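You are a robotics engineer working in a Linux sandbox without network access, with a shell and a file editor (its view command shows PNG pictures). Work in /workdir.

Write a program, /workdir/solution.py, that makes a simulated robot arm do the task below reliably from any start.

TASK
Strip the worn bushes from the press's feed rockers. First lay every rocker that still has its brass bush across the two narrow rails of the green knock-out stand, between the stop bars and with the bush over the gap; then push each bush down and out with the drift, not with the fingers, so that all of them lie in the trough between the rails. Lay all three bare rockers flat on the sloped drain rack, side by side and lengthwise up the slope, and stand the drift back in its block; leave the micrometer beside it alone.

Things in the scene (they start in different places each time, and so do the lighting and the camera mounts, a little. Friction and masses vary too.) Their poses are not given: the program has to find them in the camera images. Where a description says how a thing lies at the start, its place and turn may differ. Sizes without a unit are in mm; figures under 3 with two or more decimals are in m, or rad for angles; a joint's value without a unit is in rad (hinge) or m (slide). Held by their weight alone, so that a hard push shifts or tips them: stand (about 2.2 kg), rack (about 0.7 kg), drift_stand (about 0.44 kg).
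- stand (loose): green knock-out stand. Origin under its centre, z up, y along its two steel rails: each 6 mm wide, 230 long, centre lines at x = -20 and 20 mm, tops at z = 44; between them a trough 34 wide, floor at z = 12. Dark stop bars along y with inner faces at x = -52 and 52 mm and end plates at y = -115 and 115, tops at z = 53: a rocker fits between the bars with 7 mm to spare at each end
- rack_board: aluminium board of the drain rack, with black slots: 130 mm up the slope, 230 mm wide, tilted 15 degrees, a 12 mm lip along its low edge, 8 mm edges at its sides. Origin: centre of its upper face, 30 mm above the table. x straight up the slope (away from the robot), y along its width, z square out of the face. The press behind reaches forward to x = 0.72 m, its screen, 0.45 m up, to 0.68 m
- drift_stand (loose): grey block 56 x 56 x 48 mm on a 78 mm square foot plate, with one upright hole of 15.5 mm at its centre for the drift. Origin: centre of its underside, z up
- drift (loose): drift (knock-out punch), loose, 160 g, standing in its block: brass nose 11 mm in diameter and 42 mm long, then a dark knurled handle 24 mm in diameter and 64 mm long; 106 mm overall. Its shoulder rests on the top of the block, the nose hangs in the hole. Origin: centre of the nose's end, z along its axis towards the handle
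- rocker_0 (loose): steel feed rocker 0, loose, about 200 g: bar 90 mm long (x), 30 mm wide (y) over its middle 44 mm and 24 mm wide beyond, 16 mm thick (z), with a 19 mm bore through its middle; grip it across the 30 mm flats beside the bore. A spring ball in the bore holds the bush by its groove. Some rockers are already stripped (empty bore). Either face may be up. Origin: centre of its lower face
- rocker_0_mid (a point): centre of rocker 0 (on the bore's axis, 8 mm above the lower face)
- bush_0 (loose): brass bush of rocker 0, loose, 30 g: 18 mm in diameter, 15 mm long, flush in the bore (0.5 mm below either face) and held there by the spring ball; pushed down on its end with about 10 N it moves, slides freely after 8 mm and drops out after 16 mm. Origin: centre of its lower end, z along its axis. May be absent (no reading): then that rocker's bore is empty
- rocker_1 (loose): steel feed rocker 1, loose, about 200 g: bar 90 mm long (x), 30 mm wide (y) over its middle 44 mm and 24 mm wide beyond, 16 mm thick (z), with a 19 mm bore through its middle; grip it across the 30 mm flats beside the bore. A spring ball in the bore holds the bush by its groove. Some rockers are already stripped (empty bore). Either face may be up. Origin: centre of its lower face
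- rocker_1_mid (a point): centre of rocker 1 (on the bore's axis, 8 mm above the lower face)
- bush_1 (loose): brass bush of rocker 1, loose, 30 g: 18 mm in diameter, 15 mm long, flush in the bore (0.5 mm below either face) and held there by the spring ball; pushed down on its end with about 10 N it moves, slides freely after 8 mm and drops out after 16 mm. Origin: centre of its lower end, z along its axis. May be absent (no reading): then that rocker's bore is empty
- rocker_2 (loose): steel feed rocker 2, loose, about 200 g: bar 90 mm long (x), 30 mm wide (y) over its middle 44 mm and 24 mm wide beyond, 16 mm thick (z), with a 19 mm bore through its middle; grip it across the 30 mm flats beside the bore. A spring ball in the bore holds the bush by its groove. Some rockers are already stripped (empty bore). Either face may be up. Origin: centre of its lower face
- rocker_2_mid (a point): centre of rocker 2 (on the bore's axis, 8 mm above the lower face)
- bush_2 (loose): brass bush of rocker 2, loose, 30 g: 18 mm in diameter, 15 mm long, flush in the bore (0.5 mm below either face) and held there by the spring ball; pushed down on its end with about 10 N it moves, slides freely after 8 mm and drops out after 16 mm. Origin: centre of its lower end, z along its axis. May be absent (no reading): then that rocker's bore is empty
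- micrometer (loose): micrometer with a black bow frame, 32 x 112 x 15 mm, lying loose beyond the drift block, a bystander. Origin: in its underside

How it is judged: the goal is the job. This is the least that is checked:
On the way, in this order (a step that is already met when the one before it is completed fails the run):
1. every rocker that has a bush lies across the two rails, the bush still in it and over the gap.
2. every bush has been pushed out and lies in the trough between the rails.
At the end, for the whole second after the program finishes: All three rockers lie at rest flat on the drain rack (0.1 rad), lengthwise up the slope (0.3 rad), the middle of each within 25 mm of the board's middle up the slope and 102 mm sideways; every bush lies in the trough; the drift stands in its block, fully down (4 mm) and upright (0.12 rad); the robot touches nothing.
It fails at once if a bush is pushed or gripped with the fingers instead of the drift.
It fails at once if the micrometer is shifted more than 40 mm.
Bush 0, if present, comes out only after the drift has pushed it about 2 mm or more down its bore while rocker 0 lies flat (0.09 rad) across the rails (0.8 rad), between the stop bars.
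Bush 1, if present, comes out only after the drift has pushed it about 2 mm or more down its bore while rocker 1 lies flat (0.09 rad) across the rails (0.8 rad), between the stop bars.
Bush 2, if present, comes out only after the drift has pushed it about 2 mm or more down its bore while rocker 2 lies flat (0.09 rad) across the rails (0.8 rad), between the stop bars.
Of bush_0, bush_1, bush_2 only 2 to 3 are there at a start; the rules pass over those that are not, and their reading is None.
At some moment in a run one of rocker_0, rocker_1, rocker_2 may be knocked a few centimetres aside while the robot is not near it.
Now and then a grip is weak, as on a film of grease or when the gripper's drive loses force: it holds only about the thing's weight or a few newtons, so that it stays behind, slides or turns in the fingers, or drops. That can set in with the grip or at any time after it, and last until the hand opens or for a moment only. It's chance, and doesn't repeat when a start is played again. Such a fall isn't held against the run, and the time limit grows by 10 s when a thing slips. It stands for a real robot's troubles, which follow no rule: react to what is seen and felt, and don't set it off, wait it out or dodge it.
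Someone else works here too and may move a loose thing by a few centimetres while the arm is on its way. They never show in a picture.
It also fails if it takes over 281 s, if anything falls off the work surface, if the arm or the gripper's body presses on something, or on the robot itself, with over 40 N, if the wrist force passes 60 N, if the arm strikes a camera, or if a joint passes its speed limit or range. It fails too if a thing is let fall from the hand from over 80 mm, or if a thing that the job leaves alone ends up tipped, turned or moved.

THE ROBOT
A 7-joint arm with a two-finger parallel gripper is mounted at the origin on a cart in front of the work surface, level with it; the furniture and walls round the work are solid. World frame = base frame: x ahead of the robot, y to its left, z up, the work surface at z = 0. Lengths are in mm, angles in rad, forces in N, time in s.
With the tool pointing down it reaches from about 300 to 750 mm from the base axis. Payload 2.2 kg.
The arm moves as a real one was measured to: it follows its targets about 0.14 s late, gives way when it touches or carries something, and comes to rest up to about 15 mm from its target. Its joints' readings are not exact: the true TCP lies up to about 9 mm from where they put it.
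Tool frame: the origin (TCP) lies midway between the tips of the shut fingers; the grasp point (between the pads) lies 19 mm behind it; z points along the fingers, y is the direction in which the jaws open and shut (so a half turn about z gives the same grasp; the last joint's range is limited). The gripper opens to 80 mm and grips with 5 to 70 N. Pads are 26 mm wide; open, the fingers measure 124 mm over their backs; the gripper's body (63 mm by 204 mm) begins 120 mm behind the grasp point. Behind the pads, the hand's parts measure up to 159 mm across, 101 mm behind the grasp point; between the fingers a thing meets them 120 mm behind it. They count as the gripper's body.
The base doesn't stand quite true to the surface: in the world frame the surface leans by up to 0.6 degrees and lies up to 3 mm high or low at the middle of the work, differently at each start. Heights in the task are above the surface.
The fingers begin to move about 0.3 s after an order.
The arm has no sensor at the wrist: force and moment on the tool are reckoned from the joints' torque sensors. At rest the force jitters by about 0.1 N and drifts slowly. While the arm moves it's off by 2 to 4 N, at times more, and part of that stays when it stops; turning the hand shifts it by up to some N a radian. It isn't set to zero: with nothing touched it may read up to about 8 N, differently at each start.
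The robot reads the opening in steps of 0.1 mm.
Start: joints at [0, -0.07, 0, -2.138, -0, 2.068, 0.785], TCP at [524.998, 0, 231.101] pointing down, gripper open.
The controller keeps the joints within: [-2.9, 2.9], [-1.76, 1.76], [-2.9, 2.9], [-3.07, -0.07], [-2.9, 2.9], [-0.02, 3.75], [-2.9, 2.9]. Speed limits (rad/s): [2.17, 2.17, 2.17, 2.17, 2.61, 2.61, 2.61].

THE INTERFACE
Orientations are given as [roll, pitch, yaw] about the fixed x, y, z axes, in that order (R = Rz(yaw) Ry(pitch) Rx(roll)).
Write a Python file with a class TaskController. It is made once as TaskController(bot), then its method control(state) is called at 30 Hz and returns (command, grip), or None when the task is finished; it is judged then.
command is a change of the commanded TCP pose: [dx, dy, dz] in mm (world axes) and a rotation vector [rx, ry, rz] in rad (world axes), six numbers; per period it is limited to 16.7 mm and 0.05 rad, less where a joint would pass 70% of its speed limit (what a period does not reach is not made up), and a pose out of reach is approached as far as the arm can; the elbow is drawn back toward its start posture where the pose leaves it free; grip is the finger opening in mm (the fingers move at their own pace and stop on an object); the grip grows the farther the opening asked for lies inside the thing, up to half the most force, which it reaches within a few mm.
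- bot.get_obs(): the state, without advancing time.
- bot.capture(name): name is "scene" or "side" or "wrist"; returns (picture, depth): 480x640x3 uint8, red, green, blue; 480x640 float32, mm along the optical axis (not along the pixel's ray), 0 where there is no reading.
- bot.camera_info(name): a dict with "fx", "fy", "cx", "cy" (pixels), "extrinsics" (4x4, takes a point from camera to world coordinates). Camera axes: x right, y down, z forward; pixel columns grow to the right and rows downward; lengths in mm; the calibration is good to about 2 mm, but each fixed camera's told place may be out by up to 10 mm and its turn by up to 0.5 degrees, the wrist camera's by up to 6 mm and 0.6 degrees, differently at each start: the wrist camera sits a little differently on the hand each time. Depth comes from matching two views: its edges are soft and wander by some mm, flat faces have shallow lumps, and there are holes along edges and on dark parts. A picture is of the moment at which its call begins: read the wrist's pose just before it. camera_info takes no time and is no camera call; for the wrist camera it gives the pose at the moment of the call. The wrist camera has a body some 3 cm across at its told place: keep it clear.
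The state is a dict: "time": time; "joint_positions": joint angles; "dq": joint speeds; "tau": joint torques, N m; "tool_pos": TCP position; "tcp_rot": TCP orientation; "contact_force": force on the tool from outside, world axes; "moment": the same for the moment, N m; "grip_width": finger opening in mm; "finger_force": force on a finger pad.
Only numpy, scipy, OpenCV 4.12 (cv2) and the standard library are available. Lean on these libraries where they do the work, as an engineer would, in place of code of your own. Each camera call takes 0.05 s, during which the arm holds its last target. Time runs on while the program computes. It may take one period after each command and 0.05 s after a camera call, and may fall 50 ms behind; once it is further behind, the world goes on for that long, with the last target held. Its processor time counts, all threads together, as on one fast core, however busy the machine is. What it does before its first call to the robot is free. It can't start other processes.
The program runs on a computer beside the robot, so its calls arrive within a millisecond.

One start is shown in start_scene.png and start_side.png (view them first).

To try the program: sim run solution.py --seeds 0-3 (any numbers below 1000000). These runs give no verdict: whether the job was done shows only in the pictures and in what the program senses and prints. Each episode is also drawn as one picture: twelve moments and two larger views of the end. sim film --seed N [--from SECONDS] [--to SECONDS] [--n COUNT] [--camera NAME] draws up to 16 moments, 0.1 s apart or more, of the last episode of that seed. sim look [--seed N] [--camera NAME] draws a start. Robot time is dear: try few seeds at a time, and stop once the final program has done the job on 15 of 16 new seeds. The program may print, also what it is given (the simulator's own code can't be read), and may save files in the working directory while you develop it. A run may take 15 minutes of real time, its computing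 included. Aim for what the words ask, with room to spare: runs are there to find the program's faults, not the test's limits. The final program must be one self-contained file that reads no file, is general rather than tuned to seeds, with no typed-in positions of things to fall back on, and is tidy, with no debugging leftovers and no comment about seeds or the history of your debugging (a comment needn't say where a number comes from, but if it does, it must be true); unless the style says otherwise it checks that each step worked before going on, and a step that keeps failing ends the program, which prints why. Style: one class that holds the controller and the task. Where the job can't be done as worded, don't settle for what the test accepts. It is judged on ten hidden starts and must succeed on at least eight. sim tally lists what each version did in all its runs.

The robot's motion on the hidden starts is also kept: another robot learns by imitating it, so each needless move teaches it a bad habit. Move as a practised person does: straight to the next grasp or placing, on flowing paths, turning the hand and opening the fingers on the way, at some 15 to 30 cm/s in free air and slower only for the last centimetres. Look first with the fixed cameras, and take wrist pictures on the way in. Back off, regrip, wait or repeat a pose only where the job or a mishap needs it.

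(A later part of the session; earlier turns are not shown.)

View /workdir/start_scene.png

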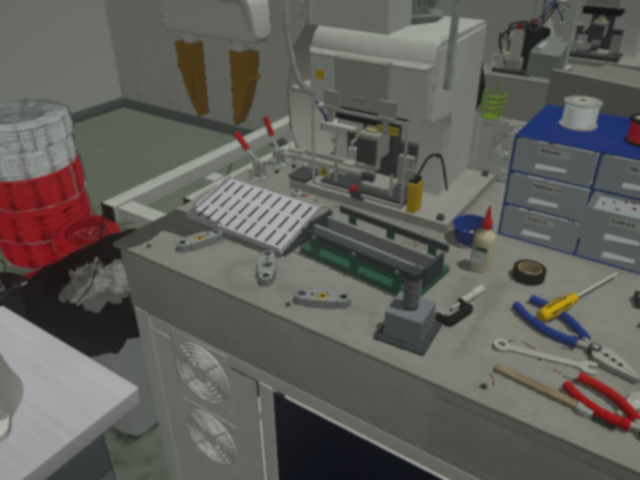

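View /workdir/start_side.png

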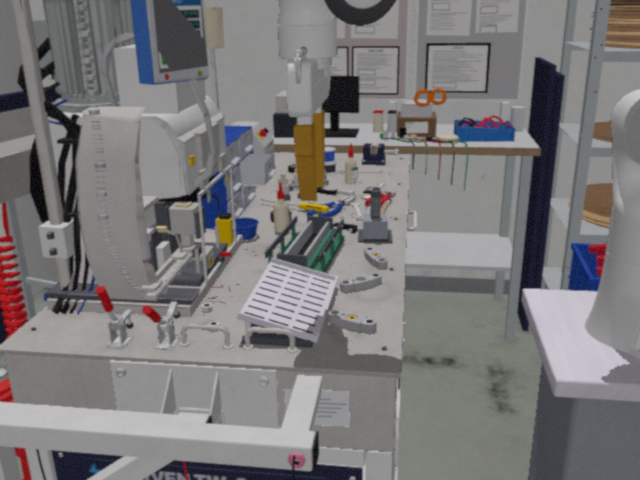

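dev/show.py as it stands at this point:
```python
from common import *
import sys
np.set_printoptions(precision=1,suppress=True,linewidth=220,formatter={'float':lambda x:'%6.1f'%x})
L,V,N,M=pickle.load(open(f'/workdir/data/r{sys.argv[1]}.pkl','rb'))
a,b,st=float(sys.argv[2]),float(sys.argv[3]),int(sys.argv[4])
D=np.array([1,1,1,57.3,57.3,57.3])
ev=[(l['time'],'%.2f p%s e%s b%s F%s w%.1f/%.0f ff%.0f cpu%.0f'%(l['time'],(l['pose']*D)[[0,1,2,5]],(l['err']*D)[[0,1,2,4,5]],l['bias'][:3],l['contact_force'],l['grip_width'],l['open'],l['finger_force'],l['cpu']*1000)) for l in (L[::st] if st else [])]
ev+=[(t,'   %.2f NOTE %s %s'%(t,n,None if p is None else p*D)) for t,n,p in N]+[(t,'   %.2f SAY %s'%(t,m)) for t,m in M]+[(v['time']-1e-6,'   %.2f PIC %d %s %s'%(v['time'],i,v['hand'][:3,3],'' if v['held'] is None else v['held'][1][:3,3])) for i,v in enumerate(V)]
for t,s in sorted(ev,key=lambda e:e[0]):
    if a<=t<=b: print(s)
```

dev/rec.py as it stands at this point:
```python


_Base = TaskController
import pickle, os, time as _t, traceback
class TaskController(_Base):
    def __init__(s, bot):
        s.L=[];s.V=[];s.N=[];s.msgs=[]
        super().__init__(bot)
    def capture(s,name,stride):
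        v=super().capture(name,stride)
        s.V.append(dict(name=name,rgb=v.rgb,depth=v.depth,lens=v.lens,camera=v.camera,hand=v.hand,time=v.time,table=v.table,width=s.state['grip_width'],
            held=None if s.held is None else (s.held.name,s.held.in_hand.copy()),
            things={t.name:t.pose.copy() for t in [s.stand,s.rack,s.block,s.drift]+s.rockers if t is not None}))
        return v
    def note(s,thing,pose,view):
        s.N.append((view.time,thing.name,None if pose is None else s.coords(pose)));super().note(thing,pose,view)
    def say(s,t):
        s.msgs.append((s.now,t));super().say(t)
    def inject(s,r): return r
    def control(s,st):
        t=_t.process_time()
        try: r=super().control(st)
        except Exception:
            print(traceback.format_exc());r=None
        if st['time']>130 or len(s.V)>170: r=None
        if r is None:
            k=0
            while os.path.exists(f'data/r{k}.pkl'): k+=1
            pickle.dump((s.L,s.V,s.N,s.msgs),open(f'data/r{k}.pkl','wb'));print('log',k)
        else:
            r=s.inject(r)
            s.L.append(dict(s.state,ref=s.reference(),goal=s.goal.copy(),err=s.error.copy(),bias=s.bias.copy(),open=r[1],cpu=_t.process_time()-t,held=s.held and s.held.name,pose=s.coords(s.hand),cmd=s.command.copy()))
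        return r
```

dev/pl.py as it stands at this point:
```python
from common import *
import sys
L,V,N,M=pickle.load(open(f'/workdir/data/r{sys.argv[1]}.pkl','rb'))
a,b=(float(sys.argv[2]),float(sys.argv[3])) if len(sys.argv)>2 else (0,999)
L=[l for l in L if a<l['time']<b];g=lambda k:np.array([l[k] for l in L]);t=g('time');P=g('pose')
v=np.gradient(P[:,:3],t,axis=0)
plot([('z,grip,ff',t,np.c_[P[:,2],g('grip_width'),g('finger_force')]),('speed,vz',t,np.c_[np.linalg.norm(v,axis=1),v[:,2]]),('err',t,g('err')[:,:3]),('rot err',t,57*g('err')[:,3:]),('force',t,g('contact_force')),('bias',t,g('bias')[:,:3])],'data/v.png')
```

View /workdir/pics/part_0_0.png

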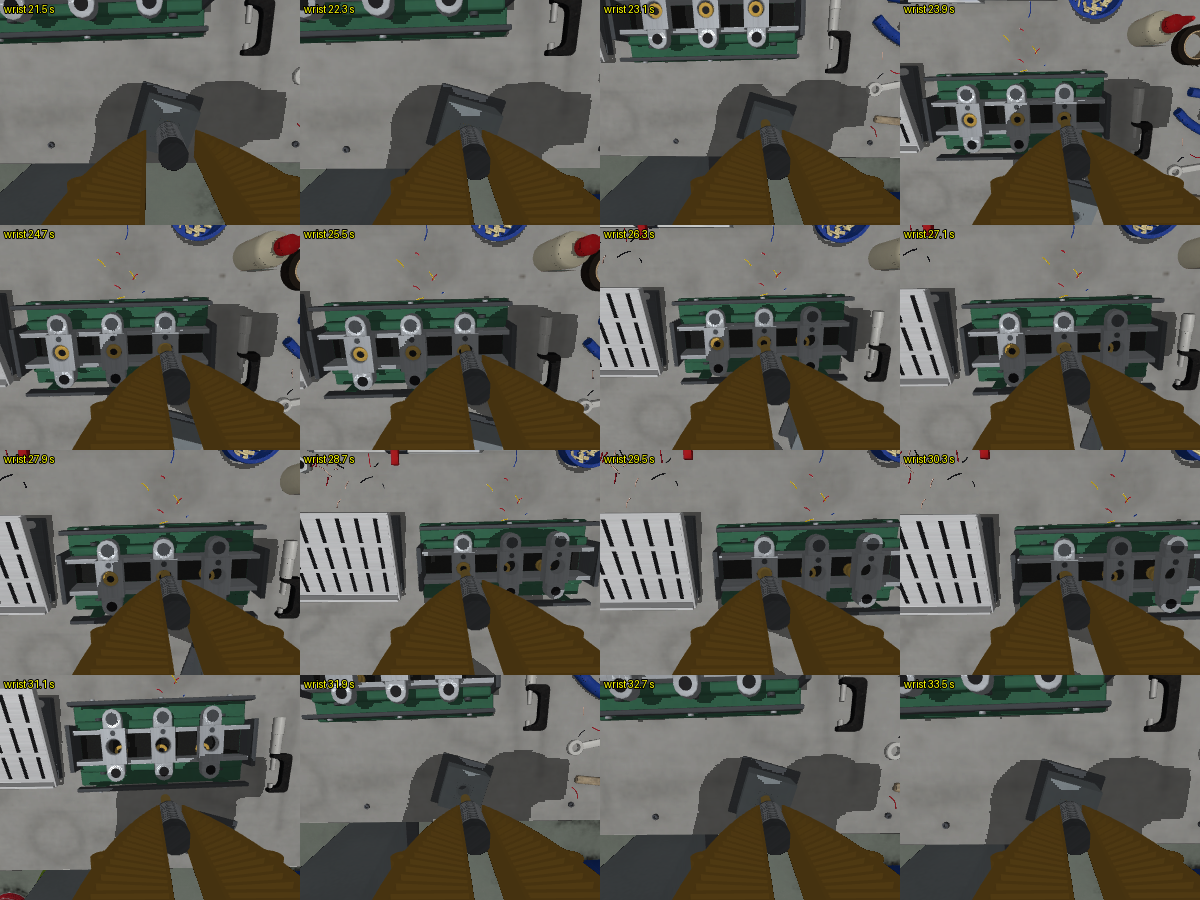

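```bash
cd /workdir/dev; cat > salv.py <<'E'
import pickle,numpy as np,cv2,os
u=pickle._Unpickler(open('../data/r1.pkl','rb'))
try: u.load()
except Exception as e: print(type(e))
items=[x for s in u.metastack+[u.stack] for x in s]
L=[x for x in items if isinstance(x,list) and len(x)>100][0]
V=[x for x in u.memo.values() if isinstance(x,dict) and 'rgb' in x and 'things' in x]
print(len(L),len(V),V[-1]['time'])
pickle.dump((L,V,[],[]),open('../data/r1b.pkl','wb'));os.rename('../data/r1b.pkl','../data/r1.pkl')
E
python3 salv.py; python3 - <<'E'
s=open('rec.py').read()
s=s.replace("rgb=v.rgb,depth=v.depth,","rgb=cv2.imencode('.jpg',v.rgb,[1,97,cv2.IMWRITE_JPEG_SAMPLING_FACTOR,cv2.IMWRITE_JPEG_SAMPLING_FACTOR_444])[1] if 0 else v.rgb,depth=v.depth,").replace("rgb=cv2.imencode('.jpg',v.rgb,[1,97,cv2.IMWRITE_JPEG_SAMPLING_FACTOR,cv2.IMWRITE_JPEG_SAMPLING_FACTOR_444])[1] if 0 else v.rgb","rgb=v.rgb")
s=s.replace("            pickle.dump((s.L,s.V,s.N,s.msgs),open(f'data/r{k}.pkl','wb'));print('log',k)","""            pickle.dump((s.L,None,s.N,s.msgs),open(f'data/r{k}.pkl','wb'));print('log',k)
            for j in range(0,len(s.V),25): pickle.dump(s.V[j:j+25],open(f'data/r{k}_{j//25:02d}.pv','wb'))""")
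open('rec.py','w').write(s)
open('common.py','a').write('''
def run(k):
    import glob
    L,V,N,M=pickle.load(open(f'/workdir/data/r{k}.pkl','rb'))
    if V is None: V=[v for f in sorted(glob.glob(f'/workdir/data/r{k}_*.pv')) for v in pickle.load(open(f,'rb'))]
    return L,V,N,M
''')
for f in('show.py','pl.py','pics.py'):
    s=open(f).read().replace("pickle.load(open(f'/workdir/data/r{sys.argv[1]}.pkl','rb'))","run(sys.argv[1])");open(f,'w').write(s)
E
python3 pl.py 1; python3 show.py 1 0 200 0;  python3 show.py 1 24 26 1
```

View /workdir/data/v.png

```text
<class 'EOFError'>
980 30 31.6417
   0.05 PIC 1 [ 525.2    0.0  230.8] 
   0.10 PIC 2 [ 525.2   -0.0  230.8] 
   0.34 PIC 3 [ 525.2    0.0  230.8] 
   0.76 PIC 4 [ 517.6   10.3  206.9] 
   1.24 PIC 5 [ 488.0   52.7  116.7] 
   4.49 PIC 6 [ 542.5 -130.0   92.8] [   0.2    0.0   13.1]
   4.81 PIC 7 [ 567.3 -201.1   92.1] [   0.5    0.0   11.2]
   6.19 PIC 8 [ 588.7 -233.7   53.8] 
   6.97 PIC 9 [ 560.9 -194.5   91.3] 
   7.46 PIC 10 [ 494.0 -113.2   92.2] 
   10.31 PIC 11 [ 531.1 -194.8   92.1] [   0.6    0.0   12.9]
   10.62 PIC 12 [ 568.6 -262.5   92.5] [   1.5    0.0   12.9]
   12.01 PIC 13 [ 588.6 -295.5   51.9] 
   12.89 PIC 14 [ 565.7 -289.1   91.1] 
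   13.31 PIC 15 [ 518.0 -276.2   91.3] 
   13.79 PIC 16 [ 463.1 -262.1   92.6] 
   16.71 PIC 17 [ 490.5 -291.9   91.9] [   0.0    0.0   12.5]
   17.19 PIC 18 [ 550.7 -330.6   91.8] [   1.9    0.0   12.2]
   18.77 PIC 19 [ 589.4 -355.5   52.3] 
   19.76 PIC 20 [ 555.0 -361.8  142.0] 
   20.27 PIC 21 [ 452.5 -370.9  143.7] 
   23.23 PIC 22 [ 480.9 -365.3  158.2] [  -0.4    0.0  -63.9]
   23.71 PIC 23 [ 575.5 -353.9  151.6] [  -0.4    0.0  -63.9]
   25.56 PIC 24 [ 590.9 -356.9  122.9] [  -0.4    0.0  -63.9]
   26.14 PIC 25 [ 593.5 -307.7  153.6] [  -0.4    0.0  -63.9]
   27.99 PIC 26 [ 589.8 -298.0  122.6] [  -0.4    0.0  -63.9]
   28.57 PIC 27 [ 591.8 -246.8  153.6] [  -0.4    0.0  -63.9]
   31.16 PIC 28 [ 518.2 -304.3  154.9] [  -0.4    0.0  -63.9]
   31.64 PIC 29 [ 442.1 -370.5  153.8] [  -0.4    0.0  -63.9]
24.02 p[ 587.7 -356.0  139.8    0.3] e[   2.3    0.2    0.6   -0.2   -0.4] b[  -0.8   -6.0    4.9] F[   1.7    1.4   -5.1] w20.2/13 ff35 cpu3
24.06 p[ 588.1 -356.2  139.0    0.3] e[   2.0    0.3    0.2   -0.1   -0.4] b[  -0.4   -5.9    4.9] F[   1.4    0.9   -5.9] w20.2/13 ff35 cpu2
24.09 p[ 588.7 -356.6  138.3    0.3] e[   1.4    0.6   -0.1   -0.1   -0.3] b[  -0.1   -5.8    4.9] F[   2.0    0.1   -5.1] w20.2/13 ff35 cpu2
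24.12 p[ 589.3 -357.0  137.8    0.2] e[   0.8    0.8   -0.1    0.0   -0.3] b[   0.0   -5.6    4.9] F[   1.6    1.5   -3.8] w20.2/13 ff35 cpu1
24.16 p[ 589.8 -357.3  137.3    0.2] e[   0.4    1.0    0.1    0.1   -0.3] b[   0.1   -5.4    4.9] F[   1.9    1.3   -2.9] w20.2/13 ff35 cpu2
24.19 p[ 590.1 -357.5  136.5    0.2] e[   0.2    1.1    0.4    0.1   -0.3] b[   0.1   -5.2    5.0] F[   1.6    0.3   -2.6] w20.2/13 ff35 cpu1
24.23 p[ 590.0 -357.4  135.7    0.2] e[   0.3    1.0    0.6    0.1   -0.3] b[   0.2   -5.1    5.1] F[   2.8    0.5   -2.8] w20.2/13 ff35 cpu3
24.26 p[ 589.7 -357.2  134.9    0.2] e[   0.6    0.7    0.7    0.1   -0.3] b[   0.3   -4.9    5.2] F[   2.0    1.5   -3.2] w20.2/13 ff35 cpu2
24.29 p[ 589.4 -357.0  134.1    0.2] e[   1.0    0.5    0.7    0.0   -0.2] b[   0.5   -4.8    5.3] F[   0.9    0.3   -3.3] w20.2/13 ff35 cpu2
24.32 p[ 589.3 -356.9  133.3    0.2] e[   1.0    0.3    0.5   -0.0   -0.2] b[   0.7   -4.8    5.4] F[   0.7   -0.1   -2.1] w20.2/13 ff35 cpu2
24.36 p[ 589.4 -356.9  132.5    0.1] e[   0.9    0.3    0.1   -0.0   -0.2] b[   0.8   -4.7    5.4] F[   1.9    0.4   -2.3] w20.2/13 ff35 cpu3
24.39 p[ 589.8 -356.9  131.7    0.1] e[   0.5    0.4   -0.2   -0.0   -0.2] b[   0.9   -4.7    5.4] F[   0.6    0.4   -1.8] w20.2/13 ff35 cpu2
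24.43 p[ 590.3 -357.1  130.7    0.1] e[   0.0    0.5   -0.4    0.0   -0.2] b[   0.9   -4.6    5.3] F[   0.5    0.3   -1.5] w20.2/13 ff35 cpu2
24.46 p[ 590.6 -357.1  129.4    0.1] e[  -0.3    0.6   -0.5    0.1   -0.2] b[   0.8   -4.5    5.3] F[  -0.6    0.9   -3.7] w20.2/13 ff35 cpu2
24.49 p[ 590.7 -357.1  127.8    0.1] e[  -0.4    0.5   -0.3    0.1   -0.2] b[   0.8   -4.4    5.2] F[  -0.6    2.4   -3.1] w20.2/13 ff35 cpu2
24.52 p[ 590.5 -356.9  126.1    0.1] e[  -0.2    0.4    0.0    0.1   -0.2] b[   0.8   -4.3    5.2] F[  -0.4    3.0   -2.8] w20.2/13 ff35 cpu2
24.56 p[ 590.2 -356.8  124.6    0.1] e[   0.1    0.3    0.2    0.1   -0.2] b[   0.8   -4.3    5.2] F[   0.5    3.7   -1.8] w20.2/13 ff35 cpu3
24.59 p[ 590.2 -356.8  123.3    0.1] e[   0.1    0.2   -0.0    0.1   -0.2] b[   0.8   -4.3    5.2] F[   1.1    3.3   -1.4] w20.2/13 ff35 cpu2
24.62 p[ 590.2 -356.7  122.3    0.1] e[   0.1    0.2   -0.5    0.1   -0.2] b[   0.8   -4.2    5.2] F[   1.1    2.4   -1.8] w20.2/13 ff35 cpu3
24.66 p[ 590.4 -356.8  121.4    0.1] e[  -0.1    0.2   -1.0    0.1   -0.2] b[   0.8   -4.2    5.0] F[  -0.2    2.5   -0.6] w20.2/13 ff35 cpu3
24.69 p[ 590.5 -356.7  120.5    0.1] e[  -0.2    0.2   -1.5    0.1   -0.2] b[   0.8   -4.1    4.7] F[  -1.1    2.8   -1.1] w20.2/13 ff35 cpu2
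24.73 p[ 590.5 -356.7  119.3    0.1] e[  -0.2    0.2   -1.6    0.1   -0.2] b[   0.7   -4.1    4.4] F[  -1.5    1.9   -1.6] w20.2/13 ff35 cpu2
24.76 p[ 590.5 -356.7  117.6    0.1] e[  -0.2    0.1   -1.3    0.1   -0.1] b[   0.7   -4.1    4.2] F[  -0.7    2.6   -3.5] w20.2/13 ff35 cpu3
24.79 p[ 590.3 -356.6  115.7    0.1] e[  -0.0    0.0   -0.7    0.1   -0.1] b[   0.7   -4.1    4.1] F[  -0.1    2.8   -2.6] w20.2/13 ff35 cpu1
24.82 p[ 590.1 -356.4  113.8    0.1] e[   0.2   -0.1    0.1    0.0   -0.1] b[   0.7   -4.1    4.1] F[   1.2    1.1   -4.6] w20.2/13 ff35 cpu2
24.86 p[ 589.8 -356.3  112.0    0.1] e[   0.5   -0.3    0.8   -0.0   -0.1] b[   0.8   -4.1    4.2] F[   0.5    1.1   -4.1] w20.2/13 ff35 cpu2
24.89 p[ 589.7 -356.2  110.6    0.1] e[   0.6   -0.3    1.2   -0.1   -0.1] b[   0.9   -4.2    4.5] F[  -1.1    1.6   -4.9] w20.2/13 ff35 cpu3
24.93 p[ 589.7 -356.1  109.6    0.1] e[   0.6   -0.4    1.3   -0.1   -0.1] b[   1.1   -4.3    4.7] F[   0.2    1.7   -3.9] w20.2/13 ff35 cpu1
24.96 p[ 589.9 -356.2  108.9    0.1] e[   0.4   -0.4    1.1   -0.1   -0.1] b[   1.2   -4.4    5.0] F[   0.4    1.4   -4.2] w20.2/13 ff35 cpu2
24.99 p[ 590.1 -356.3  108.6    0.0] e[   0.2   -0.3    0.7   -0.1   -0.1] b[   1.2   -4.4    5.1] F[   1.5    0.9   -4.0] w20.2/13 ff35 cpu3
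25.02 p[ 590.4 -356.4  108.6    0.0] e[  -0.1   -0.1    0.2   -0.0   -0.1] b[   1.2   -4.5    5.2] F[   1.5    0.4   -4.2] w20.2/13 ff35 cpu2
25.06 p[ 590.6 -356.5  108.6    0.0] e[  -0.3   -0.0   -0.3    0.0   -0.1] b[   1.1   -4.5    5.1] F[   0.7    0.6   -3.8] w20.2/13 ff35 cpu1
25.09 p[ 590.8 -356.6  108.7    0.0] e[  -0.5    0.1   -0.7    0.1   -0.1] b[   1.0   -4.4    5.0] F[   1.1    1.1   -4.3] w20.2/13 ff35 cpu1
25.12 p[ 590.8 -356.7  108.6    0.0] e[  -0.5    0.1   -0.8    0.1   -0.1] b[   0.9   -4.4    4.8] F[   1.2    1.2   -4.3] w20.2/13 ff35 cpu2
25.16 p[ 590.7 -356.7  108.5    0.0] e[  -0.4    0.1   -0.7    0.1   -0.1] b[   0.8   -4.4    4.6] F[   1.0    1.4   -4.2] w20.2/13 ff35 cpu3
25.19 p[ 590.6 -356.6  108.3    0.0] e[  -0.3    0.1   -0.5    0.0   -0.1] b[   0.8   -4.4    4.5] F[   0.9    1.5   -5.1] w20.2/13 ff35 cpu2
25.23 p[ 590.4 -356.5  108.1    0.0] e[  -0.1    0.0   -0.3    0.0   -0.1] b[   0.7   -4.4    4.4] F[   0.0    1.4   -4.9] w20.2/13 ff35 cpu1
25.26 p[ 590.3 -356.5  108.0    0.0] e[  -0.0   -0.0   -0.3    0.0   -0.1] b[   0.7   -4.4    4.4] F[   0.1    1.0   -4.9] w20.2/13 ff35 cpu1
25.29 p[ 590.4 -356.5  108.1    0.0] e[  -0.1   -0.0   -0.3    0.0   -0.1] b[   0.7   -4.4    4.3] F[   0.5    1.0   -4.1] w20.2/13 ff35 cpu2
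25.32 p[ 590.4 -356.5  108.2    0.0] e[  -0.2    0.0   -0.5    0.0   -0.1] b[   0.7   -4.4    4.3] F[  -0.0    1.8   -4.6] w20.2/13 ff35 cpu3
25.36 p[ 590.7 -356.6  108.7    0.0] e[  -0.4    0.1   -0.6    0.1   -0.1] b[   0.7   -4.4    4.3] F[   0.9    1.3   -5.5] w20.2/13 ff35 cpu3
25.39 p[ 591.0 -356.8  109.5    0.0] e[  -0.7    0.3   -0.3    0.1   -0.1] b[   0.6   -4.3    4.2] F[   2.5    0.5   -4.6] w20.2/13 ff35 cpu2
25.43 p[ 591.4 -357.1  110.9    0.0] e[  -1.1    0.5    0.2    0.2   -0.1] b[   0.6   -4.3    4.2] F[   1.8    1.5   -4.9] w20.2/13 ff35 cpu1
25.46 p[ 591.6 -357.2  112.9    0.0] e[  -1.3    0.7    0.8    0.2   -0.1] b[   0.5   -4.3    4.3] F[   0.7    1.1   -5.8] w20.2/13 ff35 cpu1
25.49 p[ 591.5 -357.2  115.6    0.0] e[  -1.2    0.7    1.5    0.2   -0.1] b[   0.4   -4.2    4.4] F[   0.6    1.2   -3.3] w20.2/13 ff35 cpu1
25.52 p[ 591.2 -357.0  118.9    0.0] e[  -0.9    0.5    2.0    0.2   -0.1] b[   0.4   -4.2    4.5] F[  -0.4    2.5   -4.2] w20.2/13 ff35 cpu2
   25.56 PIC 24 [ 590.9 -356.9  122.9] [  -0.4    0.0  -63.9]
25.61 p[ 590.8 -356.9  129.9    0.0] e[  -0.5    0.3    1.8    0.1   -0.1] b[   0.3   -4.2    4.6] F[   1.3    2.1   -4.7] w20.2/13 ff35 cpu32
25.64 p[ 591.1 -357.0  134.7    0.0] e[  -0.8    0.5    1.5    0.1   -0.1] b[   0.3   -4.2    4.7] F[   0.9    1.8   -3.5] w20.2/13 ff35 cpu24
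25.68 p[ 591.5 -357.0  139.3    0.0] e[  -1.2    0.5    1.4    0.2   -0.1] b[   0.2   -4.1    4.8] F[   1.2    0.5   -3.1] w20.2/13 ff35 cpu19
25.71 p[ 591.8 -356.5  143.4   -0.0] e[  -1.5    0.4    1.2    0.3   -0.1] b[   0.1   -4.1    4.9] F[   0.3    1.3   -1.5] w20.2/13 ff35 cpu18
25.74 p[ 592.0 -355.4  147.1   -0.0] e[  -1.7    0.3    0.9    0.3   -0.0] b[  -0.0   -4.1    5.0] F[   0.6    1.5   -3.6] w20.2/13 ff35 cpu51
25.77 p[ 592.2 -353.8  150.2   -0.1] e[  -2.0   -0.2    1.2    0.3   -0.0] b[  -0.1   -4.1    5.0] F[  -0.3    0.4   -2.2] w20.2/13 ff35 cpu3
25.81 p[ 592.6 -351.6  152.8   -0.1] e[  -2.4   -0.1    1.2    0.3   -0.0] b[  -0.2   -4.1    5.1] F[  -0.3    0.3   -3.1] w20.2/13 ff35 cpu3
25.84 p[ 593.0 -349.0  154.5   -0.1] e[  -2.9    0.4    1.1    0.3   -0.0] b[  -0.4   -4.1    5.1] F[   0.4    0.8   -3.8] w20.2/13 ff35 cpu5
25.88 p[ 593.4 -345.9  155.5   -0.1] e[  -3.4    1.2    1.0    0.3   -0.0] b[  -0.5   -4.0    5.2] F[   0.6   -0.5   -2.7] w20.2/13 ff35 cpu3
25.91 p[ 593.5 -342.1  155.7   -0.1] e[  -3.4    1.7    1.0    0.2   -0.0] b[  -0.7   -3.9    5.2] F[   2.2    0.6   -2.8] w20.2/13 ff35 cpu2
25.94 p[ 593.1 -337.5  155.4   -0.1] e[  -3.1    1.8    1.3    0.0    0.0] b[  -0.8   -3.9    5.3] F[   2.2   -0.8   -2.4] w20.2/13 ff35 cpu3
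25.98 p[ 592.5 -332.3  154.9   -0.1] e[  -2.7    1.6    1.8   -0.1    0.0] b[  -0.9   -3.8    5.4] F[   0.4    0.7   -1.6] w20.2/13 ff35 cpu2
```

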